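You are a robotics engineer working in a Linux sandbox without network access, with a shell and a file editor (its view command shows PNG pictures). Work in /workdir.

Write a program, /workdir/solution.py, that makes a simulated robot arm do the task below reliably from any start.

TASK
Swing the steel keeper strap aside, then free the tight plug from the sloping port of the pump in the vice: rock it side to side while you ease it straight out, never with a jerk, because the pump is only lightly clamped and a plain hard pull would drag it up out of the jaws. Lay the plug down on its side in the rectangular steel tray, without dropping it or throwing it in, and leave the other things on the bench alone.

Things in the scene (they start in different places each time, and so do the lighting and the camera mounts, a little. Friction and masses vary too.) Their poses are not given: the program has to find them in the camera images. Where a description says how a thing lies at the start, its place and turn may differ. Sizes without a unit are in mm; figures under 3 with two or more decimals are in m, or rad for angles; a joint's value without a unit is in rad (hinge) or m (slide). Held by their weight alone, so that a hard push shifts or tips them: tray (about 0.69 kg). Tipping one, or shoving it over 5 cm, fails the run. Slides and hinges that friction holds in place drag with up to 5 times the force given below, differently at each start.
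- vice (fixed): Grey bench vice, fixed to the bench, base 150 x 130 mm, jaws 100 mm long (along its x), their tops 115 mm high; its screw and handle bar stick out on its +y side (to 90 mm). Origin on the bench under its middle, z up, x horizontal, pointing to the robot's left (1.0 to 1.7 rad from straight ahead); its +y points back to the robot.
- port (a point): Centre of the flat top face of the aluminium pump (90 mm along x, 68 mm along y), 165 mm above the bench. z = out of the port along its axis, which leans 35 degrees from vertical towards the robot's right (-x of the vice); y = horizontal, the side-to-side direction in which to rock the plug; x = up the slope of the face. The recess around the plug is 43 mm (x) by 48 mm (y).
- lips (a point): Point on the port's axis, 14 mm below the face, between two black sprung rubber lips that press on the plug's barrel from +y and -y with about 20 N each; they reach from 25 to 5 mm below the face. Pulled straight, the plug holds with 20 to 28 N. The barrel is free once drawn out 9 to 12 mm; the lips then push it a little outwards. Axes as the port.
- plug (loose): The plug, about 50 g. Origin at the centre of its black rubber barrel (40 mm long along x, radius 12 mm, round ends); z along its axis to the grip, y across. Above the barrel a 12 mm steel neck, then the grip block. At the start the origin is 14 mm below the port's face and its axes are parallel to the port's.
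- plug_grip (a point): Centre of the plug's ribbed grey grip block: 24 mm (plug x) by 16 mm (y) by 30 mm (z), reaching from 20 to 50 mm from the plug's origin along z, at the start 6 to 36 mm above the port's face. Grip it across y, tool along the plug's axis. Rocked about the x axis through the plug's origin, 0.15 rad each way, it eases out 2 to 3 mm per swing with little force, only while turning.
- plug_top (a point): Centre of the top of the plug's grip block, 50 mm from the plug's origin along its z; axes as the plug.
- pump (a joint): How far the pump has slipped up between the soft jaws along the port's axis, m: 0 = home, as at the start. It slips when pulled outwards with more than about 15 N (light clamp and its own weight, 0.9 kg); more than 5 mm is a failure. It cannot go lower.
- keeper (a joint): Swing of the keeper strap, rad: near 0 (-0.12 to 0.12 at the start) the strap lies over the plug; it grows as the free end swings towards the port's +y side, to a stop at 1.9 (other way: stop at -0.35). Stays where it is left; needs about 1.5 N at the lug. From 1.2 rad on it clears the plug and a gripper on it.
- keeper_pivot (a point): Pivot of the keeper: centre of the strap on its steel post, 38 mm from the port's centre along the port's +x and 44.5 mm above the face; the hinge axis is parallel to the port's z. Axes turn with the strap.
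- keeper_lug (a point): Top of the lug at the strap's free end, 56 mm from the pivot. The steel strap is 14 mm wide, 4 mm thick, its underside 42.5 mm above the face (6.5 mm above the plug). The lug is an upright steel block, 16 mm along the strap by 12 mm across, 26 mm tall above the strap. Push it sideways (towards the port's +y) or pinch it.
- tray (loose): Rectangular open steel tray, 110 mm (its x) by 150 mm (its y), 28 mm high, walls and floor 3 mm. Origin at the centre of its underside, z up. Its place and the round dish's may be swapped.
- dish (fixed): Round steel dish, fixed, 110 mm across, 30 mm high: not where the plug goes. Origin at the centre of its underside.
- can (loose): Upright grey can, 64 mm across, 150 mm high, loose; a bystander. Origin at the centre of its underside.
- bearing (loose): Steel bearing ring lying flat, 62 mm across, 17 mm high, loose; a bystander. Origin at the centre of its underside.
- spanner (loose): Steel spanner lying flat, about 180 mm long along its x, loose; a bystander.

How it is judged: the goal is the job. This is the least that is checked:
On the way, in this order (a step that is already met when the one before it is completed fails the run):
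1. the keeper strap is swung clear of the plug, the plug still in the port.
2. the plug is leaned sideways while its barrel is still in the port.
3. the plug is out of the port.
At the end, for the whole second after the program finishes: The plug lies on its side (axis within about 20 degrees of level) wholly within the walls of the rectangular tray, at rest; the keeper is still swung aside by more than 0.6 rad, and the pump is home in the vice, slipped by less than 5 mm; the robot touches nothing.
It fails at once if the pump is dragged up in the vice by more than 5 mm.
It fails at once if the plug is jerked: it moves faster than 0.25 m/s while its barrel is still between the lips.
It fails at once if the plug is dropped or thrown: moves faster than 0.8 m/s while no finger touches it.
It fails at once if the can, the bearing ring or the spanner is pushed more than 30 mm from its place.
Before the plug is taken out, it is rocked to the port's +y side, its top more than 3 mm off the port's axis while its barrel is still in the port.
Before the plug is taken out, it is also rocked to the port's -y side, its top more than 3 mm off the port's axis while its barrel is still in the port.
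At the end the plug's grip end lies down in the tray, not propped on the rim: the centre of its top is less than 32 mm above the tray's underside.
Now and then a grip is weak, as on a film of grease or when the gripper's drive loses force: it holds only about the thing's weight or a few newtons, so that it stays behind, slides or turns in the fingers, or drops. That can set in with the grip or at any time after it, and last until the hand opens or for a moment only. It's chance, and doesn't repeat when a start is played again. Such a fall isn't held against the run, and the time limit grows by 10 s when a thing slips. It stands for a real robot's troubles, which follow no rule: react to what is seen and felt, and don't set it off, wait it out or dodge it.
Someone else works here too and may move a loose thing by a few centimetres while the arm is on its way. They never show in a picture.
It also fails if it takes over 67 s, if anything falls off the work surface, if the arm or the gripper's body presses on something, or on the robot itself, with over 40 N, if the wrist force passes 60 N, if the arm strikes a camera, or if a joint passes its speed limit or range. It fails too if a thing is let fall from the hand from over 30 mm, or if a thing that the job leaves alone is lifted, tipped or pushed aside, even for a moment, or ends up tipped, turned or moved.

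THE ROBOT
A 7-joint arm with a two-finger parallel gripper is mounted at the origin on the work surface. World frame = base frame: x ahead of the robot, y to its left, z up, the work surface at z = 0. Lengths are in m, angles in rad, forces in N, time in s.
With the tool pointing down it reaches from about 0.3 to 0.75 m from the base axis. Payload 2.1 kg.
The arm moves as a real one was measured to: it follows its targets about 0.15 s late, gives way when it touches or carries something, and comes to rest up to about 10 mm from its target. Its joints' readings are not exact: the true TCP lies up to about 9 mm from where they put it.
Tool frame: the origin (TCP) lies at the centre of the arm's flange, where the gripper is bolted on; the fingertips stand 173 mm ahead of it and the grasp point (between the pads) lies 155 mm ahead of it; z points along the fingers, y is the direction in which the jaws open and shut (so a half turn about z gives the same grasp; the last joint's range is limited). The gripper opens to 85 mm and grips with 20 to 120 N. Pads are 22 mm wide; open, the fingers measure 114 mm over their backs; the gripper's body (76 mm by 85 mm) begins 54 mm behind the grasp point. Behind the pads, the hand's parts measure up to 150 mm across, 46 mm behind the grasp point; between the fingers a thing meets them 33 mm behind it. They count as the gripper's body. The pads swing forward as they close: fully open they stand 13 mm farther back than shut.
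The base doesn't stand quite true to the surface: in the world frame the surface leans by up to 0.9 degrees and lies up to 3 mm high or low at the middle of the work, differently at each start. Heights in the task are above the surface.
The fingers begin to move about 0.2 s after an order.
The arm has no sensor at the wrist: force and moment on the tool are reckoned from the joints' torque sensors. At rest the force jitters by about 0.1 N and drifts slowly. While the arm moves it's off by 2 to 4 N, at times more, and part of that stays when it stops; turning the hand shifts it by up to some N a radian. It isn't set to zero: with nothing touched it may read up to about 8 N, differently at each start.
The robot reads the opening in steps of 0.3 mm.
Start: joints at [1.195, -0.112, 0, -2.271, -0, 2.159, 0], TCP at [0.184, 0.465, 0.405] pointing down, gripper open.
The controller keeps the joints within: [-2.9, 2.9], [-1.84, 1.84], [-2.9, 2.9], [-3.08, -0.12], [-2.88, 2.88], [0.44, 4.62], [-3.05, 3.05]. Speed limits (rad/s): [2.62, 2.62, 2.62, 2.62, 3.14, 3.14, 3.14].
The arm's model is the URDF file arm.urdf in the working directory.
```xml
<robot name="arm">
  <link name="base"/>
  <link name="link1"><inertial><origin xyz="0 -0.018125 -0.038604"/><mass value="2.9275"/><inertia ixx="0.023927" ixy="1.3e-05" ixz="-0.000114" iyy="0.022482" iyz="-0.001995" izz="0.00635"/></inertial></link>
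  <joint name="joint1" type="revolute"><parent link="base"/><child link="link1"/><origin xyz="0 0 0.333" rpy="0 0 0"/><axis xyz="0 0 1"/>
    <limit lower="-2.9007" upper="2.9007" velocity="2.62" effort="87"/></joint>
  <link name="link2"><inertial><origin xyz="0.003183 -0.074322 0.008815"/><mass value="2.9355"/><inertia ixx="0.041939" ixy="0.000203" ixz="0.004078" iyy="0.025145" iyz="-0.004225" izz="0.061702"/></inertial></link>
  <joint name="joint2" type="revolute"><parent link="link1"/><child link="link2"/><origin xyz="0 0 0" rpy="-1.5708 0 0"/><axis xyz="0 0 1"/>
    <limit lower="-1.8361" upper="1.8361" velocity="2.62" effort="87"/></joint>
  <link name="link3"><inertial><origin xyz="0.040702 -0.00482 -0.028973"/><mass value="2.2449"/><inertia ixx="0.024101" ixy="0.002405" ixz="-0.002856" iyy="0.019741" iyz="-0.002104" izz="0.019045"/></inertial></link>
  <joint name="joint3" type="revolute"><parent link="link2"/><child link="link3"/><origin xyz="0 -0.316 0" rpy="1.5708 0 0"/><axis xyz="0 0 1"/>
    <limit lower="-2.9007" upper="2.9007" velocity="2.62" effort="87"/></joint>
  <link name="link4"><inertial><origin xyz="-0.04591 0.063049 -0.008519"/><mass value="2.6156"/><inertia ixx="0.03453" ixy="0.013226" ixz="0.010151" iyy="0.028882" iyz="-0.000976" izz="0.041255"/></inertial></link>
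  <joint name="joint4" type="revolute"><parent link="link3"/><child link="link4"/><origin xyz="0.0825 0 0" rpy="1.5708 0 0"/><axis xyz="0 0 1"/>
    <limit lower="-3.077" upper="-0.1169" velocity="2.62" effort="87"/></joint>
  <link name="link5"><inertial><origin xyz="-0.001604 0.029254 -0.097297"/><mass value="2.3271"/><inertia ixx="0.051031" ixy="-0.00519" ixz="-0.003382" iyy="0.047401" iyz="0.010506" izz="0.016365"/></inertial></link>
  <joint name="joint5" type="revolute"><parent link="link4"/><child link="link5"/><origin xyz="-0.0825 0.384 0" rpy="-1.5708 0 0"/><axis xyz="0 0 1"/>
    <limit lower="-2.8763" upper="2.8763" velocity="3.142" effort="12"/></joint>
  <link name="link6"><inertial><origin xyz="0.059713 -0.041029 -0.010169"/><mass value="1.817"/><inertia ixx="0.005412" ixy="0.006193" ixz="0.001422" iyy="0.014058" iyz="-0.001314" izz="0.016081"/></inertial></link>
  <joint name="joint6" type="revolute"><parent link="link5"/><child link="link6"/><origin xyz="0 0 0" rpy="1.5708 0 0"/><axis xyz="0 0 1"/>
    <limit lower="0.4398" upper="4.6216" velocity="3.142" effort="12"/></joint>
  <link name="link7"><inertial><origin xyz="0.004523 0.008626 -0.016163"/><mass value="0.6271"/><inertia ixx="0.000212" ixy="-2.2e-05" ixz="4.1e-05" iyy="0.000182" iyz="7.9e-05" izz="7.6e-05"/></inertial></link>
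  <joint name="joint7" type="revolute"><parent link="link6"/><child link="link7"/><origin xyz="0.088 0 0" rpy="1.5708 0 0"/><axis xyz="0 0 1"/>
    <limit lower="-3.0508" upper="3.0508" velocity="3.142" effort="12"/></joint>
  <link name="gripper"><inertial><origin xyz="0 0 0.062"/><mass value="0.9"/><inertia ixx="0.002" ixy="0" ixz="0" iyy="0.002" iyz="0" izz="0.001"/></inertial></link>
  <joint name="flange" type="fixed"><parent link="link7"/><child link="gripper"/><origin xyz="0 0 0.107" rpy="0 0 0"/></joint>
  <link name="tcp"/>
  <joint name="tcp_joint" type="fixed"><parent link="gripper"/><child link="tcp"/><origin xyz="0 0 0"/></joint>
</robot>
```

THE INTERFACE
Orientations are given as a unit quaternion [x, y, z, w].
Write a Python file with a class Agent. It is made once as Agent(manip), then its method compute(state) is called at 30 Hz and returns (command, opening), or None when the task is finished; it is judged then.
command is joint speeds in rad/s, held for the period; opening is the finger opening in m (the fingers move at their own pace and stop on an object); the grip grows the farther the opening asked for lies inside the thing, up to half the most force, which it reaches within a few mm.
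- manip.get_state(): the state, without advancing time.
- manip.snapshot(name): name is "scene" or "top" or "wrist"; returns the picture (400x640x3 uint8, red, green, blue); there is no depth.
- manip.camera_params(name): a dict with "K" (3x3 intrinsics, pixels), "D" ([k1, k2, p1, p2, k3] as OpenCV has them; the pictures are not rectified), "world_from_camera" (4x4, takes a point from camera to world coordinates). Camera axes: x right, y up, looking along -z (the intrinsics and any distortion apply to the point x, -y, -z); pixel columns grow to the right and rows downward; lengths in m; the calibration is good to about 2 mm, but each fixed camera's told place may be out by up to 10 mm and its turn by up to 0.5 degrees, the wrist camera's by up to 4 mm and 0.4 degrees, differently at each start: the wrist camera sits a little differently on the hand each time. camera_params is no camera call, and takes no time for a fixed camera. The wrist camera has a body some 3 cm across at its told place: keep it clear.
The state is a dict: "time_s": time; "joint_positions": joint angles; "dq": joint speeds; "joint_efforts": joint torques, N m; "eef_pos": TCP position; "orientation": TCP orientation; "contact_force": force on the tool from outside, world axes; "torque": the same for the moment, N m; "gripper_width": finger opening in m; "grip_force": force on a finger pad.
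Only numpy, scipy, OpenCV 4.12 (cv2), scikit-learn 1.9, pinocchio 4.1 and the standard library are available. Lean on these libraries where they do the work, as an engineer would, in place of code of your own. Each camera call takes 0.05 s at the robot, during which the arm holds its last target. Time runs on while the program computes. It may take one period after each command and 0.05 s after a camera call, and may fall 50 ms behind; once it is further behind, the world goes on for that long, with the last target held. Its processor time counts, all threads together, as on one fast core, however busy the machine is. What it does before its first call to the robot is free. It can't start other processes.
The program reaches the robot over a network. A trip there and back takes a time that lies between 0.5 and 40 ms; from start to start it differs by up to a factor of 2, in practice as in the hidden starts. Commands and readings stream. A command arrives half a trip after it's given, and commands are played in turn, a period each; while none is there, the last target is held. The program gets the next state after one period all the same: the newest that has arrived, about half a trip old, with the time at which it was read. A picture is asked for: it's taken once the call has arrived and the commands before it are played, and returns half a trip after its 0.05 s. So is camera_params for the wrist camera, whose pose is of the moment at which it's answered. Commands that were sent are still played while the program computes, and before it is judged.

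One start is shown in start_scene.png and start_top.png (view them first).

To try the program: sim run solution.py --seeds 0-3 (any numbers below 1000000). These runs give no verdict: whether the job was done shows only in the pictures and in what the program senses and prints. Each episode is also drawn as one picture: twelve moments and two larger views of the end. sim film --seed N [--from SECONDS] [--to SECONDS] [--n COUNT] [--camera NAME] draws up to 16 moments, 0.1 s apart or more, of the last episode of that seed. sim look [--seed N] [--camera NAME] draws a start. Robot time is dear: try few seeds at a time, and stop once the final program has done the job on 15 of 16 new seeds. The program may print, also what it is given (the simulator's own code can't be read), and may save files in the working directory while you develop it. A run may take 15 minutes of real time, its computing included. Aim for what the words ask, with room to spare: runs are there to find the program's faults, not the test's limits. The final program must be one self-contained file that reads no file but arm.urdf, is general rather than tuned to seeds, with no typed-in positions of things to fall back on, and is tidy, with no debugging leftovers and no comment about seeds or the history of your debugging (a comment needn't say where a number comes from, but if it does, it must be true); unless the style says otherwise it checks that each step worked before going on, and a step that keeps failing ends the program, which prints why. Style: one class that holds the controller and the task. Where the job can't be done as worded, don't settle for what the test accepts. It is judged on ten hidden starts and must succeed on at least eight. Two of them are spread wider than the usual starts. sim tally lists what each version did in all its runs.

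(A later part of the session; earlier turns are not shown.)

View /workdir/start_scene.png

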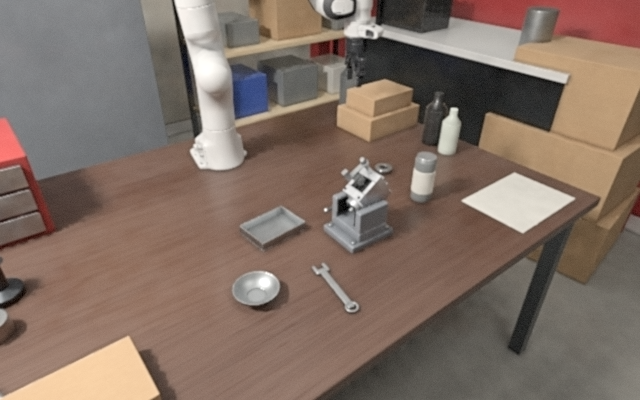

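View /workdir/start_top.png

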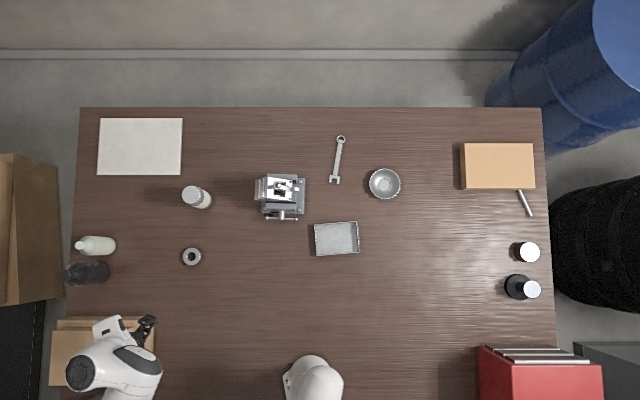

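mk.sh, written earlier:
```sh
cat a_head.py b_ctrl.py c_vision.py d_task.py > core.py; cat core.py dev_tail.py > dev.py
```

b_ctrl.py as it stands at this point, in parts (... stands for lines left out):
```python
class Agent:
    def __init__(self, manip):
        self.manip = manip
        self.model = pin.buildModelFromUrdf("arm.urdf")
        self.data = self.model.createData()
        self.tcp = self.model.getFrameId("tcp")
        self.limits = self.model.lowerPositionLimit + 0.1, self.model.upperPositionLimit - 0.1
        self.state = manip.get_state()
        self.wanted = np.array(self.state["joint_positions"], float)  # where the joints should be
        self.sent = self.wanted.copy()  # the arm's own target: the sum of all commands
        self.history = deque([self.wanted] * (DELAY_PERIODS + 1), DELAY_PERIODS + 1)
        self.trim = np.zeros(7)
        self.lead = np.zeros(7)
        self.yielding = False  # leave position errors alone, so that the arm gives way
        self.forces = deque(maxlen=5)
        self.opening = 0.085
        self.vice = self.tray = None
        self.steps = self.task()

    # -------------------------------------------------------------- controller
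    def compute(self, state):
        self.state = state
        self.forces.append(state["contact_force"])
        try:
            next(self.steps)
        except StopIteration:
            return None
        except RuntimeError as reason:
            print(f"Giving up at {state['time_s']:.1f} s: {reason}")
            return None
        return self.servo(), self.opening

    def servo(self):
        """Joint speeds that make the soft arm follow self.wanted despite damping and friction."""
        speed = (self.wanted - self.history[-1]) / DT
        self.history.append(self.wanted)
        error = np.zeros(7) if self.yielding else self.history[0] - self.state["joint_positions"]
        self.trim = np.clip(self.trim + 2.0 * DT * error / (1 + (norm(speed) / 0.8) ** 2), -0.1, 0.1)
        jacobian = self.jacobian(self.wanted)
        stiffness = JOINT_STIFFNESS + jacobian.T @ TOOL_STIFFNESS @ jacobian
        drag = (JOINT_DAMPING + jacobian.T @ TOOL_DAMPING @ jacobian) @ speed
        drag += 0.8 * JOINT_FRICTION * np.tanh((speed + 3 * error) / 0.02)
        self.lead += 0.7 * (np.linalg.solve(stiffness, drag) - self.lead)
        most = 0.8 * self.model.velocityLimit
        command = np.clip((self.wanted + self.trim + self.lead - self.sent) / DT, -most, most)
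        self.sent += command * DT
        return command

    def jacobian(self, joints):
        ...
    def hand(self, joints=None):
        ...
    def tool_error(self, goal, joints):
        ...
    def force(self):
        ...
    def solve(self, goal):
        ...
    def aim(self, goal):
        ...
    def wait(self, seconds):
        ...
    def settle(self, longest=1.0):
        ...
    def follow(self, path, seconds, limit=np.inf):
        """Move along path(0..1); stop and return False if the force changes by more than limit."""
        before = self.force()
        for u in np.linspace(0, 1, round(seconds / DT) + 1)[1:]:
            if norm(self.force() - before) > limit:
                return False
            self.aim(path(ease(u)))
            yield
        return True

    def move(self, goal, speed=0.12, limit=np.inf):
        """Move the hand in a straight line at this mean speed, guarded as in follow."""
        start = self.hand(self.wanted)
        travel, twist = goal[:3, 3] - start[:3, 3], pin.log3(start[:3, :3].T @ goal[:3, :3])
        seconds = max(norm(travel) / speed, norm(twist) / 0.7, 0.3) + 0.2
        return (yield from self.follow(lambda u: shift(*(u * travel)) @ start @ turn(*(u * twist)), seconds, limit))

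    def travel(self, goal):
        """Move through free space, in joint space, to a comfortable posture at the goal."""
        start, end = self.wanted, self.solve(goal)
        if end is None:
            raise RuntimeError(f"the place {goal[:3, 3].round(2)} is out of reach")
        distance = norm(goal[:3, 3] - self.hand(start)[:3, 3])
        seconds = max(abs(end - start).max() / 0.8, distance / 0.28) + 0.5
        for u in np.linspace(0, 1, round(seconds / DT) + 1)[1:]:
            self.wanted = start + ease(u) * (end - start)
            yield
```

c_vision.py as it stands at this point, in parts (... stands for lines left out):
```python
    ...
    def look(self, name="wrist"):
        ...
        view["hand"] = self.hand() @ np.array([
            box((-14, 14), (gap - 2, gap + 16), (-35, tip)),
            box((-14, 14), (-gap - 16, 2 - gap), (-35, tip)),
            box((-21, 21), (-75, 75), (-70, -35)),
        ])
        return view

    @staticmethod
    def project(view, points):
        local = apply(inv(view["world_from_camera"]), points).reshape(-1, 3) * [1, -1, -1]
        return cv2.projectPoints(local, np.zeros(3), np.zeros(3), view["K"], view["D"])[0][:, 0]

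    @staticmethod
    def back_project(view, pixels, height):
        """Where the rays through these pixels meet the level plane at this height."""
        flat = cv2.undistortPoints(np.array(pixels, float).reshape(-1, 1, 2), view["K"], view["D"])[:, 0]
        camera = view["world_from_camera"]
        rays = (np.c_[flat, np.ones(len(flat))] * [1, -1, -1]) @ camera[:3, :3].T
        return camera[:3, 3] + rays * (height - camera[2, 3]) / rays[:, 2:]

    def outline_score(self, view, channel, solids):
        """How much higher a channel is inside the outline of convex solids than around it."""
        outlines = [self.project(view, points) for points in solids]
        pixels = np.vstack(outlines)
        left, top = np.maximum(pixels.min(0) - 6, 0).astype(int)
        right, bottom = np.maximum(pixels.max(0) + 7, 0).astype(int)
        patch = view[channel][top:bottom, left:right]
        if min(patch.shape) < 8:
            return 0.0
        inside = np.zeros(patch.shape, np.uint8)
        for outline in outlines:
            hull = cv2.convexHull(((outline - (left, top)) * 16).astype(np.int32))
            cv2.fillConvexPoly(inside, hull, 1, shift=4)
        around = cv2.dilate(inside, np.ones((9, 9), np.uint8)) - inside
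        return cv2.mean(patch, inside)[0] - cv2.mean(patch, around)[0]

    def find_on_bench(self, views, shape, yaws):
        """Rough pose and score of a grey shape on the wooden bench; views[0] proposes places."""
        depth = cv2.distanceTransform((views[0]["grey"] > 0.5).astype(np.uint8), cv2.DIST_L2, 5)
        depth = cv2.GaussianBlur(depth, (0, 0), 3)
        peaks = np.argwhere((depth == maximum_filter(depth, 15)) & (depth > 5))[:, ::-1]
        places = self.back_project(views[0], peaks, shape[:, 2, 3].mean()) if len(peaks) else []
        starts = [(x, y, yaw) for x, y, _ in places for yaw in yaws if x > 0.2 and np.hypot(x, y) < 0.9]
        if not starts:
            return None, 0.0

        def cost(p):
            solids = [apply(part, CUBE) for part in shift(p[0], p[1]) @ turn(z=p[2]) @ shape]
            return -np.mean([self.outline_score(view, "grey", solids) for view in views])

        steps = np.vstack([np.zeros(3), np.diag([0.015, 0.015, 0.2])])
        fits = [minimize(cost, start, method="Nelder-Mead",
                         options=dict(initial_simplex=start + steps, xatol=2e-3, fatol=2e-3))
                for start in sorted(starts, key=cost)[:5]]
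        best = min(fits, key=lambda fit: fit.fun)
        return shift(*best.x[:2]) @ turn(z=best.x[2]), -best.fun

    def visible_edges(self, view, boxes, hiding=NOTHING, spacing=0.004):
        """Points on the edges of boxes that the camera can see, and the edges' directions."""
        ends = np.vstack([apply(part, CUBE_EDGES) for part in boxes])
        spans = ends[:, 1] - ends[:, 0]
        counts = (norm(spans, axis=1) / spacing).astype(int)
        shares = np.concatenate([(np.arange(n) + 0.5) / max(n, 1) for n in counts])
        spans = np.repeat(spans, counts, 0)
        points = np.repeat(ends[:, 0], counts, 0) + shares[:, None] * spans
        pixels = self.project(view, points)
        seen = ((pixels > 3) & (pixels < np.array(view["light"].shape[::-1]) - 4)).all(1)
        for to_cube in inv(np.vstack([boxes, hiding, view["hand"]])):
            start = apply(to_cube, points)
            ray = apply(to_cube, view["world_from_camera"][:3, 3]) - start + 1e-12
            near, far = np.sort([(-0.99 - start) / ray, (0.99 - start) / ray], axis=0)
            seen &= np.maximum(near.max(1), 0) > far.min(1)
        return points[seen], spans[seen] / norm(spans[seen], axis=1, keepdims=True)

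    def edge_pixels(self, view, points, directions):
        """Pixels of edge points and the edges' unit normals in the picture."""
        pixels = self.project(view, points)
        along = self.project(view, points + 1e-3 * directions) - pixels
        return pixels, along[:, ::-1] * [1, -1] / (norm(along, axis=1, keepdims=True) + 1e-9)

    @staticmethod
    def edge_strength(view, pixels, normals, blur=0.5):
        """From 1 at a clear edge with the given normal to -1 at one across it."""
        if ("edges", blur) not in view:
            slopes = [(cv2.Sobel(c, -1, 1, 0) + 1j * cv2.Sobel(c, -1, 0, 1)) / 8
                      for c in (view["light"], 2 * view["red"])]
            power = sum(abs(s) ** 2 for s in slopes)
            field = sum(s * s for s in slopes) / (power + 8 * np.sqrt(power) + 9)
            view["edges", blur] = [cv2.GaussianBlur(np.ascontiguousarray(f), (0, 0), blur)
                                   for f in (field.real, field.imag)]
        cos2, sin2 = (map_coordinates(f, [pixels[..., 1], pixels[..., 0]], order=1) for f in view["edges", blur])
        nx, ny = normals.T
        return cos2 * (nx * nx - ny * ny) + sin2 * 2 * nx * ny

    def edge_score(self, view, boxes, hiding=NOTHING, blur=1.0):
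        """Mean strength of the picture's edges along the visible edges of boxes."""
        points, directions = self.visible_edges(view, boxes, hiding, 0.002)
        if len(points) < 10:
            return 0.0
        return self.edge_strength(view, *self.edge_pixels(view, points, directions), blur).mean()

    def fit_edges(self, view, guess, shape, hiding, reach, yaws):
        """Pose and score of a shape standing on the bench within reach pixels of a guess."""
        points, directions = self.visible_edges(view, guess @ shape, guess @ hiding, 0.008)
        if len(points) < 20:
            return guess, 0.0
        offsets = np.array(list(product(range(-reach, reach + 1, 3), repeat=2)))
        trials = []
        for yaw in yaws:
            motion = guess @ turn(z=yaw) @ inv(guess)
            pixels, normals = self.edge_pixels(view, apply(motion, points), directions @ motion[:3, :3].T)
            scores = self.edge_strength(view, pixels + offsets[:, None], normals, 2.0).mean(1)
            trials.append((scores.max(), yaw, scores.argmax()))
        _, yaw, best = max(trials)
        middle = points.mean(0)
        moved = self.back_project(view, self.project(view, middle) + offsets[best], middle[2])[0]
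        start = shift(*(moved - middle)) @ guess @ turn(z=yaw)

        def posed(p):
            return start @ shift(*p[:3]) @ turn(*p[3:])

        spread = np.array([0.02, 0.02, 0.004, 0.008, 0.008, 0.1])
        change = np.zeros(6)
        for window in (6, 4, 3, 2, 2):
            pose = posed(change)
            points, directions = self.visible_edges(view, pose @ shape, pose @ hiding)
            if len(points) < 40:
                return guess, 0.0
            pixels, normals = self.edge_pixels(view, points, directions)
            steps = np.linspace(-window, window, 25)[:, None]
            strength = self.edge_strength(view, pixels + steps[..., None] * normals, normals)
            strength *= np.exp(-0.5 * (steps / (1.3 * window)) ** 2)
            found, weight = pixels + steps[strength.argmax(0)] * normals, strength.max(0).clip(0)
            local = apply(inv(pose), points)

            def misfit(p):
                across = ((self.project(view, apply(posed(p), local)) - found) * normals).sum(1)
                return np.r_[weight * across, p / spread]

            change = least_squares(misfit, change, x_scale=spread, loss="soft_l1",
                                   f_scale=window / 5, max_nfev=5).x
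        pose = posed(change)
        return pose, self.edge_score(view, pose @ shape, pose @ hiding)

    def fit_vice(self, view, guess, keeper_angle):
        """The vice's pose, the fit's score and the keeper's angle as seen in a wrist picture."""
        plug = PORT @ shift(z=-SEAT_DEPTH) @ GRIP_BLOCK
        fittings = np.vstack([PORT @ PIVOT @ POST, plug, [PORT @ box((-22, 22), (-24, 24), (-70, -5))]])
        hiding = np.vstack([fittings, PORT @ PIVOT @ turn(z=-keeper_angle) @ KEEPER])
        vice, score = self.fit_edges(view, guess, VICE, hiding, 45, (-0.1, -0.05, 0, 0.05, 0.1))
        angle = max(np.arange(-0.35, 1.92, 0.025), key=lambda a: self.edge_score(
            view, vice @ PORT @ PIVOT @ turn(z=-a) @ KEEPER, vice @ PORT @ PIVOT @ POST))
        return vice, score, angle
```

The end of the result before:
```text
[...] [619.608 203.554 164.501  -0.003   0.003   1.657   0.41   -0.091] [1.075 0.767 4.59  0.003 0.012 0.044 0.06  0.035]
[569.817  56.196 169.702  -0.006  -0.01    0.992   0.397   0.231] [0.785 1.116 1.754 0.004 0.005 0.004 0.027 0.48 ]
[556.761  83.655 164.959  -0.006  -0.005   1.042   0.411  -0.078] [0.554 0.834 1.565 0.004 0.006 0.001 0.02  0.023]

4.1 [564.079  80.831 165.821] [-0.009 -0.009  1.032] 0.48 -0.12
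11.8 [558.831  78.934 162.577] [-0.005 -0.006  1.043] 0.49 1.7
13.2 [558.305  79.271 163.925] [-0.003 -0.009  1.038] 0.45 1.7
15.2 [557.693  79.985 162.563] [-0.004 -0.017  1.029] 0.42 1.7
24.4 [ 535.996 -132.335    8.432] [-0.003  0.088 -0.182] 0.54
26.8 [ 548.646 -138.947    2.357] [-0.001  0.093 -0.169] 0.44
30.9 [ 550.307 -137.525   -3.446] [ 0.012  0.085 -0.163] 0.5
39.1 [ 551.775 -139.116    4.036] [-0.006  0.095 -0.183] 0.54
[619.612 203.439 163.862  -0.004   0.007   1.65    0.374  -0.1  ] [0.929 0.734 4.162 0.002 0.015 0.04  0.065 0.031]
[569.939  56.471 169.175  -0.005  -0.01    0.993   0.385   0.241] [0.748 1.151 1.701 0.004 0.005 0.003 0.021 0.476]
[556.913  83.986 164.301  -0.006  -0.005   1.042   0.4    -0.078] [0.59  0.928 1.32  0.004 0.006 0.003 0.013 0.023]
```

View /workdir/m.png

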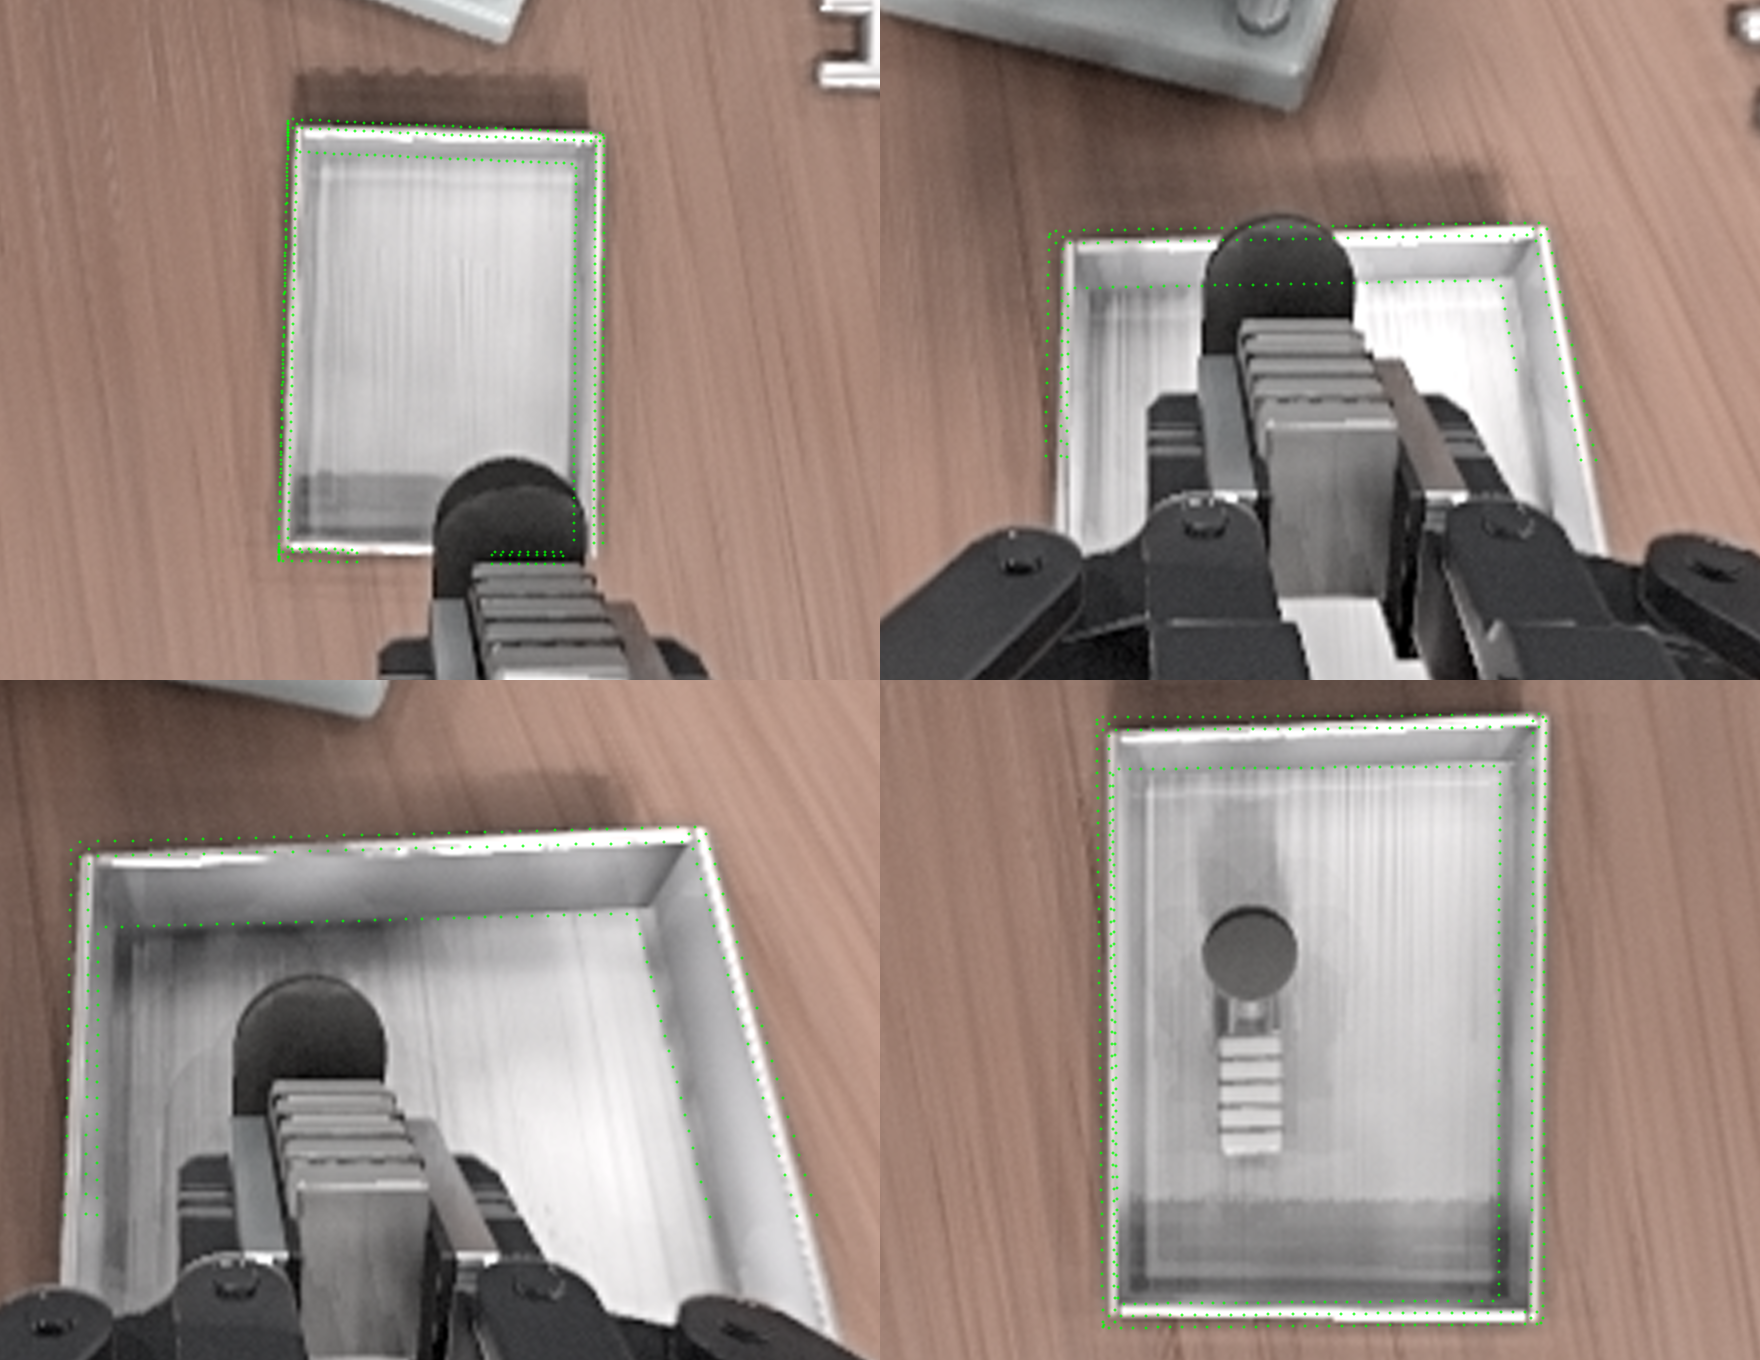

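```bash
cd /workdir; python - <<'E'
s=open('a_head.py').read()
a=s.index('BARREL =');b=s.index('NOTHING =')
s=s[:a]+'''BARREL_BOX = np.array([box((-20, 20), (-12, 12), (-12, 12))])
BARREL_RIMS = np.array([(x, 0.012 * np.cos(a), 0.012 * np.sin(a))
                        for x in (-0.02, 0.02) for a in np.arange(12) * np.pi / 6])
PLUG = np.vstack([BARREL_BOX, GRIP_BLOCK])
TRAY = np.array([box((-55, 55), (-75, 75), (0, 28))])
TRAY_RIM = np.array([box((-55, 55), (-75, 75), (27.5, 28))])
TRAY_INSIDE = np.array([0.052, 0.072])
TRAY_FLOOR = 0.003
'''+s[b:]+'''HOLD = shift(z=0.040) @ turn(y=np.pi)  # the hand on the plug, in the plug's frame
KEEPER_GOAL, KEEPER_CLEAR = 1.68, 1.4
ROCK_ANGLE, SWING_PERIODS = 0.16, 32
PULL, MOST_PULL = 6.0, 12.0
FREE_DRAW = 0.015
TRIES = 3

'''
open('a_head.py','w').write(s)

s=open('b_ctrl.py').read()
s=s.replace('''        self.history.append(self.wanted)
''','''        acceleration = np.clip((speed - (self.history[-1] - self.history[-2]) / DT) / DT, -4, 4)
        self.history.append(self.wanted)
''').replace('''        drag += 0.8''','''        drag += pin.crba(self.model, self.data, self.wanted) @ acceleration
        drag += 0.8''').replace("despite damping and","despite inertia, damping and")
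s=s.replace('''        self.vice = self.tray = None
''','''        self.vice = self.tray = None
        self.keeper_angle = 0.0
        self.held = None  # the plug's pose in the hand's frame
''')
open('b_ctrl.py','w').write(s)

s=open('c_vision.py').read()
s=s[:s.index('    @staticmethod\n    def edge_strength')]+'''    @staticmethod
    def edge_strength(view, pixels, normals, blur, shading=1.0):
        """From 1 at a clear edge with the given normal to -1 at one across it.

        shading is the weight of edges in brightness beside those in colour.
        """
        if (blur, shading) not in view:
            slopes = [(cv2.Sobel(c, -1, 1, 0) + 1j * cv2.Sobel(c, -1, 0, 1)) / 8
                      for c in (shading * view["light"], 2 * view["red"])]
            power = sum(abs(s) ** 2 for s in slopes)
            field = sum(s * s for s in slopes) / (power + 8 * np.sqrt(power) + 9)
            view[blur, shading] = [cv2.GaussianBlur(f.copy(), (0, 0), blur) for f in (field.real, field.imag)]
        cos2, sin2 = (map_coordinates(f, [pixels[..., 1], pixels[..., 0]], order=1) for f in view[blur, shading])
        nx, ny = normals.T
        return cos2 * (nx * nx - ny * ny) + sin2 * 2 * nx * ny

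    def edge_score(self, view, boxes, hiding=NOTHING, shading=1.0):
        """Mean strength of the picture's edges along the visible edges of boxes."""
        points, directions = self.visible_edges(view, boxes, hiding, 0.002)
        if len(points) < 10:
            return 0.0
        return self.edge_strength(view, *self.edge_pixels(view, points, directions), 1.0, shading).mean()

    def fit_edges(self, view, guess, shape, hiding, reach, yaws, shading=1.0):
        """Pose and score of a shape standing on the bench within reach pixels of a guess."""
        points, directions = self.visible_edges(view, guess @ shape, guess @ hiding, 0.008)
        if len(points) < 12:
            return guess, 0.0
        offsets = np.array(list(product(range(-reach, reach + 1, 3), repeat=2)))
        trials = []
        for yaw in yaws:
            motion = guess @ turn(z=yaw) @ inv(guess)
            pixels, normals = self.edge_pixels(view, apply(motion, points), directions @ motion[:3, :3].T)
            scores = self.edge_strength(view, pixels + offsets[:, None], normals, 2.0, shading).mean(1)
            trials.append((scores.max(), yaw + np.arctan2(guess[1, 0], guess[0, 0]), scores.argmax()))
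        _, yaw, best = max(trials)
        middle = points.mean(0)
        moved = self.back_project(view, self.project(view, middle) + offsets[best], middle[2])[0]
        start = shift(*(guess[:3, 3] + moved - middle)[:2]) @ turn(z=yaw)

        def posed(p):
            return start @ shift(*p[:3]) @ turn(*p[3:])

        spread = np.array([0.02, 0.02, 0.003, 0.004, 0.004, 0.1])
        change = np.array([0, 0, guess[2, 3], 0, 0, 0])
        for window in (6, 4, 3, 2, 2):
            pose = posed(change)
            points, directions = self.visible_edges(view, pose @ shape, pose @ hiding)
            if len(points) < 24:
                return guess, 0.0
            pixels, normals = self.edge_pixels(view, points, directions)
            steps = np.linspace(-window, window, 25)[:, None]
            strength = self.edge_strength(view, pixels + steps[..., None] * normals, normals, 0.5, shading)
            strength *= np.exp(-0.5 * (steps / window) ** 2)
            step = steps[strength.argmax(0)]
            found = pixels + step * normals
            weight = strength.max(0).clip(0) / np.hypot(1, 2 * step[:, 0] / window)
            local = apply(inv(pose), points)

            def misfit(p):
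                across = ((self.project(view, apply(posed(p), local)) - found) * normals).sum(1)
                return np.r_[weight * across, p / spread]

            change = least_squares(misfit, change, x_scale=spread, max_nfev=5).x
        pose = posed(change)
        return pose, self.edge_score(view, pose @ shape, pose @ hiding, shading)

    def fit_vice(self, view):
        """Update the vice's pose and the keeper's angle from a wrist picture; False if not seen."""
        hiding = PORT @ np.vstack([PIVOT @ POST, PIVOT @ turn(z=-self.keeper_angle) @ KEEPER,
                                   shift(z=-SEAT_DEPTH) @ GRIP_BLOCK, [box((-22, 22), (-24, 24), (-70, -5))]])
        vice, score = self.fit_edges(view, self.vice, VICE, hiding, 45, np.linspace(-0.12, 0.12, 7))
        self.say('vice',(vice@PORT)[:3,3]*1e3,pin.rpy.matrixToRpy(vice[:3,:3]),score)
        if score < 0.2:
            return False
        self.vice, pivot = vice, vice @ PORT @ PIVOT
        self.keeper_angle = max(np.arange(-0.35, 1.92, 0.025),
                                key=lambda a: self.edge_score(view, pivot @ turn(z=-a) @ KEEPER, pivot @ POST))
        self.say('keeper',self.keeper_angle)
        return True

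    def fit_tray(self, view):
        """Update the tray's pose from a wrist picture; False if it is not seen."""
        hiding = NOTHING if self.held is None else self.hand() @ self.held @ PLUG
        view = {**view, "hand": np.vstack([view["hand"], hiding])}
        tray, score = self.fit_edges(view, self.tray, TRAY_RIM, NOTHING, 75, np.linspace(-0.3, 0.3, 9), 0.15)
        self.say('tray',tray[:3,3]*1e3,pin.rpy.matrixToRpy(tray[:3,:3]),score)
        if score < 0.2:
            return False
        self.tray = tray
        return True

    def plug_score(self, view, plug, hiding=NOTHING, barrel=1.0):
        """How well a plug pose fits: the grip block's edges plus, so weighted, the barrel's darkness."""
        darkness = self.outline_score(view, "dark", [apply(plug, BARREL_RIMS)]) if barrel else 0.0
        return self.edge_score(view, plug @ GRIP_BLOCK, hiding) + barrel * darkness

    @staticmethod
    def climb(score, starts, steps, keep=3):
        """Refine the best few starts, taking steps as the scale; return the best parameters and score."""
        simplex = np.vstack([np.zeros(len(steps)), np.eye(len(steps))])
        fits = [minimize(lambda p: -score(p * steps), start, method="Nelder-Mead",
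                         options=dict(initial_simplex=start + simplex, xatol=0.15, fatol=2e-3, maxfev=70))
                for start in np.array(sorted(starts, key=score)[-keep:]) / steps]
        best = min(fits, key=lambda fit: fit.fun)
        return best.x * steps, -best.fun

    def fit_plug_in_port(self, view):
        """The pose of the plug where it sits in the port, drawn out or leaning; None if it does not."""
        seat, post = self.seat(), self.vice @ PORT @ PIVOT @ POST

        def posed(p):
            return seat @ shift(z=p[0]) @ turn(x=p[1])

        best, score = self.climb(lambda p: self.plug_score(view, posed(p), post, 0),
                                 product(np.arange(0, 0.022, 0.003), np.linspace(-0.6, 0.6, 21)), [0.002, 0.03])
        self.say('plug in port',best,score)
        return posed(best) if score > 0.2 else None

    def fit_held_plug(self, view, slides, turns, offsets=(0,), barrel=0.0):
        """Update self.held: the plug may lie farther out, turned about the pads' axis or to one side."""
        hand = self.hand()

        def posed(p):
            return shift(x=p[2], z=0.004) @ turn(y=p[1]) @ shift(z=p[0] - 0.004) @ self.held

        def score(p):
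            return self.plug_score(view, hand @ posed(p), barrel=barrel) - 2 * abs(p[0]) - 0.1 * abs(p[1])

        best = max(product(slides, turns, offsets), key=score)
        self.say('held',np.array(best),score(best),score((0,0,0)))
        self.held = posed(best)
        return best[0]

    def over_tray(self, point):
        return (abs(apply(inv(self.tray), point)[..., :2]) < TRAY_INSIDE + 0.003).all()

    def find_lying_plug(self, view, middle, radius):
        """The pose of the plug lying within radius of a place, off the vice; None if it is not seen."""
        metres_per_pixel = norm(view["world_from_camera"][:3, 3] - middle) / view["K"][0, 0]
        size = 0.009 / metres_per_pixel
        spots = cv2.GaussianBlur(view["dark"], (0, 0), 0.7 * size) - cv2.GaussianBlur(view["dark"], (0, 0), 2 * size)
        spots *= view["grey"]
        for part in np.vstack([view["hand"], self.vice @ VICE]):
            cv2.fillConvexPoly(spots, cv2.convexHull(self.project(view, apply(part, CUBE)).astype(np.int32)), 0)
        spots[int(0.68 * len(spots)):] = 0  # the hand fills the bottom of the picture
        peaks = sorted(np.argwhere((spots == maximum_filter(spots, 21)) & (spots > 0.08)),
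                       key=lambda p: -spots[tuple(p)])
        floor = self.tray[2, 3] + TRAY_FLOOR / 2
        peaks = [p[::-1] for p in peaks if norm(self.back_project(view, p[::-1], floor)[0] - middle) < radius]
        rests = ((0.012, 0.1, np.pi / 2), (0.020, 0.1, 0), (0.012, -0.6, np.pi / 2))  # flat, on edge, propped
        found = [(0.45, None)]
        for peak, (height, droop, roll) in product(peaks[:2], rests):
            def posed(p):
                return shift(p[0], p[1], floor + height) @ turn(z=p[2]) @ turn(y=np.pi / 2 + droop) @ turn(z=roll)

            x, y, _ = self.back_project(view, peak, floor + height)[0]
            best, score = self.climb(lambda p: self.plug_score(view, posed(p), barrel=0.7),
                                     [(x, y, yaw) for yaw in np.arange(0, 2 * np.pi, 0.15)], [0.002, 0.002, 0.08], 2)
            self.say('lying',best,height,droop,score,self.plug_score(view, posed(best), barrel=0))
            plug = posed(best)
            if droop > 0 or self.over_tray(plug[:3, 3]) != self.over_tray(apply(plug, (0, 0, 0.06))):
                found.append((score, plug))
        return max(found, key=lambda entry: entry[0])[1]

'''
a=s.index('        def cost(p):');b=s.index('    def visible_edges')
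s=s[:a]+'''        def score(p):
            solids = [apply(part, CUBE) for part in shift(p[0], p[1]) @ turn(z=p[2]) @ shape]
            return np.mean([self.outline_score(view, "grey", solids) for view in views])

        (x, y, yaw), best = self.climb(score, starts, [0.015, 0.015, 0.2], 5)
        self.say('coarse',x,y,yaw,best)
        return shift(x, y) @ turn(z=yaw) if best > 0.35 else None

'''+s[b:]
s=s.replace("            return None, 0.0\n","            return None\n").replace("Rough pose and score of a grey shape on the wooden bench;","Rough pose of a grey shape on the wooden bench, or None;")
s=s.replace('''        gap = 500''','''        view["dark"] = -np.log(view["light"] + 30)
        gap = 500''')
open('c_vision.py','w').write(s)
E
cat > d_task.py <<'E'
    # -------------------------------------------------------------------- task

    def task(self):
        yield from self.survey()
        yield from self.swing_keeper()
        yield from self.free_plug()
        for _ in range(TRIES):
            yield from self.lay_plug()
            plug = yield from self.seek_plug()
            if plug is None:
                yield from self.inspect_port()
                yield from self.free_plug()
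            elif self.lies_in_tray(plug):
                print(f"The plug lies in the tray after {self.state['time_s']:.1f} s.")
                return
            else:
                yield from self.pick_up(plug)
        raise RuntimeError("the plug would not stay in the hand or lie in the tray")

    def survey(self):
        """Find the vice and the tray roughly with the fixed cameras."""
        for _ in range(TRIES):
            views = [self.look("top"), self.look("scene")]
            self.vice = self.find_on_bench(views, VICE, (1.0, 1.35, 1.7))
            self.tray = self.find_on_bench(views, TRAY, np.arange(-1.5, 1.5, 0.5))
            yield
            if self.vice is not None and self.tray is not None and norm((self.vice - self.tray)[:2, 3]) > 0.1:
                return
        raise RuntimeError("the fixed cameras do not show the vice and the tray")

    def observe(self, fit, name):
        """Come to rest and take wrist pictures until a fit succeeds."""
        for _ in range(TRIES):
            yield from self.settle(0.6)
            seen = fit(self.look())
            yield
            if seen:
                return
        raise RuntimeError(f"the wrist camera does not show the {name}")

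    def seat(self):
        """The pose of the plug when it is fully in the port."""
        return self.vice @ PORT @ shift(z=-SEAT_DEPTH)

    def within_reach(self, pose):
        """A viewing pose, leaned towards the robot about a point ahead of the hand as far as reach demands."""
        centre = apply(pose, (0, 0, 0.08))
        axis = np.array([centre[1], -centre[0], 0]) / norm(centre[:2])
        for lean in np.arange(0, 0.7, 0.1):
            leaned = shift(*centre) @ turn(*(lean * axis)) @ shift(*-centre) @ pose
            if self.solve(leaned) is not None:
                return leaned
        raise RuntimeError(f"the place {centre.round(2)} is out of reach")

    def inspect_port(self):
        """Measure the port and the keeper with the hand turned as it will be on the plug."""
        pose = self.within_reach(self.seat() @ shift(-0.035, 0, 0.07) @ HOLD)
        rise = pose[2, 3] - self.hand()[2, 3]
        if norm((pose - self.hand())[:3, 3]) > 0.12 and rise > 0:
            yield from self.move(shift(z=rise) @ self.hand(self.wanted), 0.2)
        yield from self.travel(pose)
        yield from self.observe(self.fit_vice, "vice")

    def behind_lug(self, angle, gap=0.0, height=0.0):
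        """The hand's pose with the sides of its fingertips at the lug of a keeper at this angle."""
        keeper = self.vice @ PORT @ PIVOT @ turn(z=-angle)
        return keeper @ shift(-LUG_RADIUS, -0.017 - gap, 0.025 + height) @ turn(z=np.pi / 2) @ turn(y=np.pi)

    def swing_keeper(self):
        """Push the lug round with shut fingers until the camera shows the keeper clear of the plug."""
        self.opening = 0.004
        yield from self.travel(self.within_reach(self.behind_lug(0, 0.02, 0.06)), arch=0.06)
        yield from self.observe(self.fit_vice, "vice")
        self.keeper_angle = min(self.keeper_angle, 0.12)
        for _ in range(TRIES):
            start = self.keeper_angle
            yield from self.move(self.behind_lug(start, 0.01, 0.035))
            if (yield from self.move(self.behind_lug(start, 0.01), 0.05, 12)):
                yield from self.follow(lambda u: self.behind_lug(start + u * (KEEPER_GOAL - start),
                                                                 0.01 * (1 - ease(5 * u))), 3.0, 25)
                yield from self.wait(0.2)
            yield from self.move(self.hand(self.wanted) @ shift(x=0.012))
            yield from self.move(self.hand(self.wanted) @ shift(z=-0.04))
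            yield from self.inspect_port()
            if self.keeper_angle > KEEPER_CLEAR:
                return
        raise RuntimeError("the keeper does not swing clear of the plug")

    def gripping(self):
        return self.state["gripper_width"] > 0.011

    def grip(self):
        """Close on the plug, slowly over the last millimetres, with the arm giving way."""
        self.yielding = True
        while self.opening > 0.004:
            self.opening = max(self.opening - (0.0012 if self.opening < 0.034 else 0.003), 0.004)
            yield
        yield from self.wait(0.3)
        return self.gripping()

    def release(self, opening):
        self.opening, self.held = opening, None
        yield from self.wait(0.5)
        self.yielding = False

    def free_plug(self):
        """Grip the plug, rock it loose and draw it out; grip afresh if it slides in the fingers."""
        plug = None
        for _ in range(TRIES + 1):
            seat = self.seat()
            if plug is None:
                plug = self.fit_plug_in_port(self.look())
                if plug is None:
                    raise RuntimeError("the plug is not to be seen in the port or on the bench")
                self.opening = 0.036
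                yield from self.move(plug @ shift(z=0.04) @ HOLD)
                yield from self.settle(0.4)
            placed = yield from self.move(plug @ HOLD, 0.04, 12)
            yield from self.settle()
            unloaded = self.force()
            if placed and (yield from self.grip()):
                self.held = inv(self.hand()) @ plug
                self.centre_held_plug(self.look())
                yield from self.rock(plug, unloaded)
                slid = self.fit_held_plug(self.look(), np.arange(-0.002, 0.026, 0.001), (0,))
                drawn = (inv(seat) @ self.hand() @ self.held)[2, 3]
                self.say('drawn',drawn,slid)
                if self.gripping() and slid < 0.005 and drawn > FREE_DRAW - 0.003:
                    if (yield from self.move(shift(*0.06 * seat[:3, 2]) @ self.hand(self.wanted), 0.06, MOST_PULL)):
                        self.yielding = False
                        return
                elif self.gripping():
                    print("The plug did not come with the hand; gripping it again.")
                    plug = seat @ shift(z=np.clip(drawn, 0, FREE_DRAW))
                    yield from self.move(plug @ shift(z=slid) @ HOLD, 0.03, MOST_PULL)
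                    yield from self.release(0.03)
                    continue
            yield from self.release(0.036)
            yield from self.move(self.hand(self.wanted) @ shift(z=-0.05))
            yield from self.inspect_port()
            plug = None
        raise RuntimeError("the plug does not come out of the port")

    def centre_held_plug(self, view):
        """Correct self.held across the tool, right after gripping."""
        hand, offsets = self.hand(), np.linspace(-0.003, 0.003, 7)
        best = max(product(offsets, offsets), key=lambda p: self.plug_score(view, hand @ shift(*p) @ self.held, barrel=0))
        self.held = shift(*best) @ self.held
        self.say('centre',np.array(best)*1e3,self.held[:3,3]*1e3,self.plug_score(view, hand @ self.held, barrel=0))

    def rock(self, plug, unloaded):
        """Rock the plug about its barrel under a light pull until the hand has drawn it free."""
        seat = self.seat()
        start = inv(seat) @ plug
        draw, first_lean = start[2, 3], np.arctan2(start[2, 1], start[1, 1])
        leans = [first_lean, ROCK_ANGLE]
        for swing in range(12):
            for u in np.linspace(0, 1, SWING_PERIODS + 1)[1:]:
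                drawn = (inv(seat) @ self.hand() @ inv(HOLD))[2, 3]
                pull = (unloaded - self.force()) @ seat[:3, 2]
                fastest = min(0.002 * (swing + u), 0.005)  # it leans to both sides before it comes far
                draw += DT * np.clip(0.002 * (PULL - pull), -0.02, fastest)
                draw = min(draw, drawn + 0.010)  # bounds the pull through the arm's own spring
                lean = np.interp(-np.cos(np.pi * u), (-1, 1), leans)
                self.aim(seat @ shift(z=draw) @ turn(x=lean) @ HOLD)
                yield
            self.say('swing',swing,draw*1e3,drawn*1e3,pull)
            if leans[1] == 0:
                break
            done = (swing > 0 and drawn > FREE_DRAW - 0.003) or swing == 10 or not self.gripping()
            leans = [leans[1], 0 if done else -leans[1]]
        yield from self.wait(0.2)

    def in_tray(self, heading, ahead, height, pitch):
        """A hand pose over the tray's middle, pointing along heading and down by pitch."""
        yaw = np.arctan2(self.tray[1, 1], self.tray[0, 1]) + heading
        return shift(*self.tray[:3, 3]) @ turn(z=yaw) @ shift(ahead, 0, height) @ turn(y=np.pi / 2 + pitch)

    def choose_heading(self, pitch):
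        """The heading in the tray that is within reach, clear of the vice and nearest its long side."""
        def cost(heading):
            facing = self.in_tray(heading, 0, 0, pitch)[:3, 1] @ self.hand()[:3, 1]
            return abs(np.sin(heading)) - 0.6 * facing

        for heading in sorted(np.arange(-12, 12) * np.pi / 12, key=cost):
            poses = [self.in_tray(heading, -0.05, 0.1, pitch), self.in_tray(heading, 0.02, 0.02, pitch)]
            wrist = apply(poses[0], [(0, 0, -back) for back in (0.05, 0.15, 0.25, 0.35)])
            clear = norm(wrist[:, :2] - self.vice[:2, 3], axis=1).min() > 0.18
            if clear and all(self.solve(pose) is not None for pose in poses):
                return heading
        raise RuntimeError("the tray is out of reach")

    def lay_plug(self):
        """Set the barrel on the tray's floor, then lower the grip end; return early if the plug is lost."""
        along_tool = abs(self.held[2, 2]) > 0.5
        pitch = np.pi / 4 if along_tool else np.pi / 2
        heading = self.choose_heading(pitch)
        self.say('heading',heading)
        yield from self.travel(self.within_reach(self.in_tray(heading, -0.06, 0.18, 1.15)), arch=0.03)
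        yield from self.observe(self.fit_tray, "tray")
        for _ in range(TRIES):
            if not self.gripping():
                return
            before = self.tray
            yield from self.move(self.in_tray(heading, -0.045, 0.1, min(pitch, 1.15)))
            yield from self.observe(self.fit_tray, "tray")
            if norm((self.tray - before)[:2, 3]) < 0.012:
                break
        else:
            raise RuntimeError("the tray does not stay in one place")
        if along_tool:
            self.fit_held_plug(self.look(), np.arange(0, 0.021, 0.002), np.linspace(-0.2, 0.9, 12), barrel=0.3)

        # Centre the plug as it will lie, and feel for the floor.
        plug = turn(y=np.pi / 2 + pitch) @ self.held
        slope = np.arctan2(plug[2, 2], -plug[0, 2]) if along_tool else 0.0
        ahead = (0.027 if along_tool else -0.019 * plug[0, 2]) - plug[0, 3]
        contact = TRAY_FLOOR + 0.012 + 0.008 * abs(plug[2, 0]) - plug[2, 3]
        yield from self.move(self.in_tray(heading, ahead, contact + 0.016, pitch), 0.08, 10)
        yield from self.settle(0.4)
        if not self.gripping():
            return
        touched = yield from self.feel_down(0.03)
        self.say('touch',touched,(self.hand()[2,3]-self.tray[2,3])*1e3,contact*1e3,self.hand()[2,3]*1e3,slope)
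        if touched and slope > 0.3:
            yield from self.lower_grip_end(slope)
        yield from self.release(self.state["gripper_width"] + 0.018)

    def feel_down(self, depth):
        """Lower the hand slowly until something bears against it; False if nothing does."""
        start, before = self.hand(self.wanted), self.force()
        for down in np.arange(0, depth, 0.015 * DT):
            if (self.force() - before)[2] > 4.5:
                return True
            self.aim(shift(z=-down) @ start)
            yield
        return False

    def lower_grip_end(self, slope):
        """Ease the grip and move round the resting barrel, so that the plug turns level between the pads."""
        self.yielding = True
        start, barrel = self.hand(self.wanted), (self.hand() @ self.held)[:3, 3]
        self.opening = self.state["gripper_width"] + 0.0005
        for _ in range(3):
            yield from self.wait(0.4)
            self.say('gf',self.state["grip_force"],self.opening*1e3)
            if self.state["grip_force"] < 9:
                break
            self.opening += (self.state["grip_force"] - 6) / 48000

        def path(u):
            swing = turn(*(-u * (slope - 0.17) * start[:3, 1]))
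            return shift(*(apply(swing, start[:3, 3] - barrel) + barrel - start[:3, 3])) @ start

        ok=yield from self.follow(path, 1.4, 10)
        yield from self.wait(0.2)
        self.say('arc',ok,(self.hand()[2,3]-self.tray[2,3])*1e3);self.look();self.look('scene')

    def seek_plug(self):
        """Rise and look for the plug in the tray, then along its way there; None if it is not seen."""
        self.opening, self.held, self.yielding = max(self.opening, 0.034), None, False
        start = self.hand(self.wanted)
        if start[2, 3] < 0.08:
            yield from self.move(shift(z=0.085 - start[2, 3]) @ start, 0.1)
        heading = self.choose_heading(1.3)
        yield from self.move(self.within_reach(self.in_tray(heading, -0.07, 0.13, 1.3)))
        yield from self.observe(self.fit_tray, "tray")
        plug = self.find_lying_plug(self.look(), self.tray[:3, 3], 0.1)
        if plug is None:
            middle = (self.tray[:3, 3] + apply(self.vice, (-0.1, 0, 0))) / 2
            yield from self.move(self.within_reach(shift(*(middle - self.tray[:3, 3])) @ self.in_tray(heading, -0.08, 0.27, 1.3)), 0.2)
            yield from self.settle(0.5)
            plug = self.find_lying_plug(self.look(), middle, 0.4)
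        yield
        return plug

    def lies_in_tray(self, plug):
        return abs(plug[2, 2]) < 0.3 and self.over_tray(apply(plug, [(0, 0, -0.008), (0, 0, 0.046)]))

    def pick_up(self, plug):
        raise RuntimeError('todo pick')
E
python - <<'E'
s=open('/workdir/b_ctrl.py').read()
s=s.replace('def travel(self, goal):\n        """Move through free space, in joint space, to a comfortable posture at the goal."""','def travel(self, goal, arch=0.0):\n        """Move in joint space to a comfortable posture at the goal, about arch higher on the way."""')
s=s.replace('''        for u in np.linspace(0, 1, round(seconds / DT) + 1)[1:]:
            self.wanted = start + ease(u) * (end - start)
''','''        up = np.linalg.pinv(self.jacobian((start + end) / 2))[:, 2]
        for u in ease(np.linspace(0, 1, round(seconds / DT) + 1)[1:]):
            self.wanted = np.clip(start + u * (end - start) + 4 * u * (1 - u) * arch * up, *self.limits)
''')
open('/workdir/b_ctrl.py','w').write(s)
E
sh mk.sh; sim run dev.py --seeds 0-1
```

```text
seed 0: ran (41.28 s, 3.04 s of it while the program computed)
  peaks (forces smoothed over 0.04 s; joint_speed as a share of its limit): {'wrist_N': 8.45, 'joint_speed': 0.44}
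  printed:
    0.0 coarse 0.572 0.065 0.998 0.676
    0.0 coarse 0.583 -0.354 -0.289 0.636
    3.6 vice [576.335  53.789 168.857] [-0.009  0.003  0.984] 0.454
    3.6 keeper 0.025
    10.9 vice [571.581  52.591 167.457] [-0.004  0.001  0.989] 0.435
    10.9 keeper 1.675
    11.3 plug in port [0.002 0.001] 0.289
    14.9 centre [ 0. -2.] [-0.232 -2.396 40.01 ] 0.275
    16.0 swing 0 2.694 1.053 1.541
    17.1 swing 1 5.927 2.256 2.607
    18.1 swing 2 8.057 4.211 3.921
    19.2 swing 3 12.763 8.372 3.563
    20.3 swing 4 14.782 10.61 3.827
    21.4 swing 5 19.192 15.005 2.752
    22.4 swing 6 23.999 21.729 2.761
    22.6 held [-0.001  0.     0.   ] 0.581 0.579
    22.6 drawn 0.023 -0.001
    23.9 heading 0.0
    26.3 tray [ 585.098 -367.744   -1.015] [-0.     0.    -0.257] 0.502
    28.1 tray [ 584.736 -365.178   -3.854] [-0.     0.    -0.257] 0.528
    28.4 held [0.002 0.    0.   ] 0.566 0.501
    31.2 touch True 49.27 49.486 45.415 0.786
    31.6 gf 23.958 15.496
    32.0 gf 6.36 15.87
    33.6 arc True 27.792
    36.7 tray [ 585.721 -367.579   -0.252] [-0.     0.    -0.258] 0.489
    37.0 lying [ 0.594 -0.346  4.47 ] 0.012 0.1 0.365 0.14
    37.0 lying [ 0.594 -0.35   4.077] 0.02 0.1 0.438 0.104
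    37.0 lying [ 0.595 -0.348  4.393] 0.012 -0.6 0.504 0.281
    37.0 lying [ 0.659 -0.32   4.801] 0.012 0.1 0.144 0.068
    37.0 lying [ 0.643 -0.325  4.029] 0.02 0.1 0.209 0.116
    37.0 lying [ 0.65  -0.319  4.461] 0.012 -0.6 0.173 0.085
    39.2 lying [ 0.54  -0.297  6.121] 0.012 0.1 0.481 0.26
    39.2 lying [ 0.547 -0.285  5.926] 0.02 0.1 0.355 0.236
    39.2 lying [ 0.539 -0.292  6.036] 0.012 -0.6 0.494 0.31
    39.2 lying [ 0.647 -0.308  3.32 ] 0.012 0.1 0.315 0.197
    39.2 lying [ 0.643 -0.305  2.545] 0.02 0.1 0.337 0.23
    39.2 lying [ 0.646 -0.308  3.15 ] 0.012 -0.6 0.344 0.231
    Giving up at 40.0 s: todo pick
    tag 32300
seed 1: ran (50.28 s, 3.08 s of it while the program computed)
  peaks (forces smoothed over 0.04 s; joint_speed as a share of its limit): {'wrist_N': 14.24, 'joint_speed': 0.44}
  printed:
    0.0 coarse 0.608 0.224 1.661 0.802
    0.0 coarse 0.515 -0.381 0.013 0.758
    3.5 vice [625.836 204.487 161.741] [-0.002  0.004  1.638] 0.34
    3.5 keeper -0.1
    11.0 vice [619.307 203.278 162.88 ] [-0.001  0.001  1.641] 0.374
    11.0 keeper 1.625
    11.4 plug in port [-0.003  0.009] 0.352
    15.2 centre [ 3. -2.] [ 2.539 -0.76  40.975] 0.177
    16.4 swing 0 -1.42 -2.299 -0.844
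    17.4 swing 1 1.813 0.099 1.15
    18.5 swing 2 6.647 1.911 1.736
    19.6 swing 3 11.957 6.636 3.546
    20.6 swing 4 14.168 8.779 3.617
    21.7 swing 5 19.342 17.379 1.445
    22.8 swing 6 24.675 21.674 1.299
    23.0 held [0.005 0.    0.   ] 0.428 0.26
    23.0 drawn 0.016 0.005
    The plug did not come with the hand; gripping it again.
    25.8 centre [3. 2.] [ 4.317  1.543 39.866] 0.222
    26.9 swing 0 16.1 14.382 -0.883
    28.0 swing 1 19.333 17.421 1.378
    29.1 swing 2 24.417 21.182 2.933
    29.3 held [0. 0. 0.] 0.307 0.307
    29.3 drawn 0.022 0.0
    30.5 heading -0.262
    33.4 tray [ 519.573 -402.987   -0.152] [-0.     0.     0.009] 0.446
    35.2 tray [ 519.305 -400.248   -2.473] [-0.     0.001  0.007] 0.447
    35.4 held [0.  0.2 0. ] 0.19 0.184
    37.4 touch True 71.436 54.49 68.963 0.991
    37.8 gf 48.346 18.43
    38.2 gf 37.266 19.312
    38.6 gf 29.551 19.964
    39.9 arc False 53.358
    42.8 tray [ 520.708 -402.811   -0.159] [-0.001 -0.     0.007] 0.442
    43.1 lying [ 0.527 -0.402  4.428] 0.012 0.1 0.291 0.126
    43.1 lying [ 0.523 -0.401  5.044] 0.02 0.1 0.316 0.072
    43.1 lying [ 0.527 -0.401  4.427] 0.012 -0.6 0.374 0.198
    43.1 lying [ 0.481 -0.338  4.725] 0.012 0.1 0.321 0.181
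    43.1 lying [ 0.484 -0.342  4.779] 0.02 0.1 0.318 0.219
    43.1 lying [ 0.481 -0.339  4.729] 0.012 -0.6 0.432 0.295
    45.6 lying [ 0.431 -0.242  0.306] 0.012 0.1 0.208 0.128
    45.6 lying [ 0.431 -0.24   5.699] 0.02 0.1 0.108 0.052
    45.6 lying [ 0.426 -0.243  1.066] 0.012 -0.6 0.267 0.222
    48.3 vice [619.389 203.636 162.983] [-0.003  0.001  1.638] 0.397
    48.3 keeper 1.625
    48.7 plug in port [-0.005 -0.06 ] 0.166
    Giving up at 48.7 s: the plug is not to be seen in the port or on the bench
    tag 93814
seed 0 drawn, picture: /workdir/pics/film_8_0.png
seed 1 drawn, picture: /workdir/pics/film_8_1.png
2 run
```

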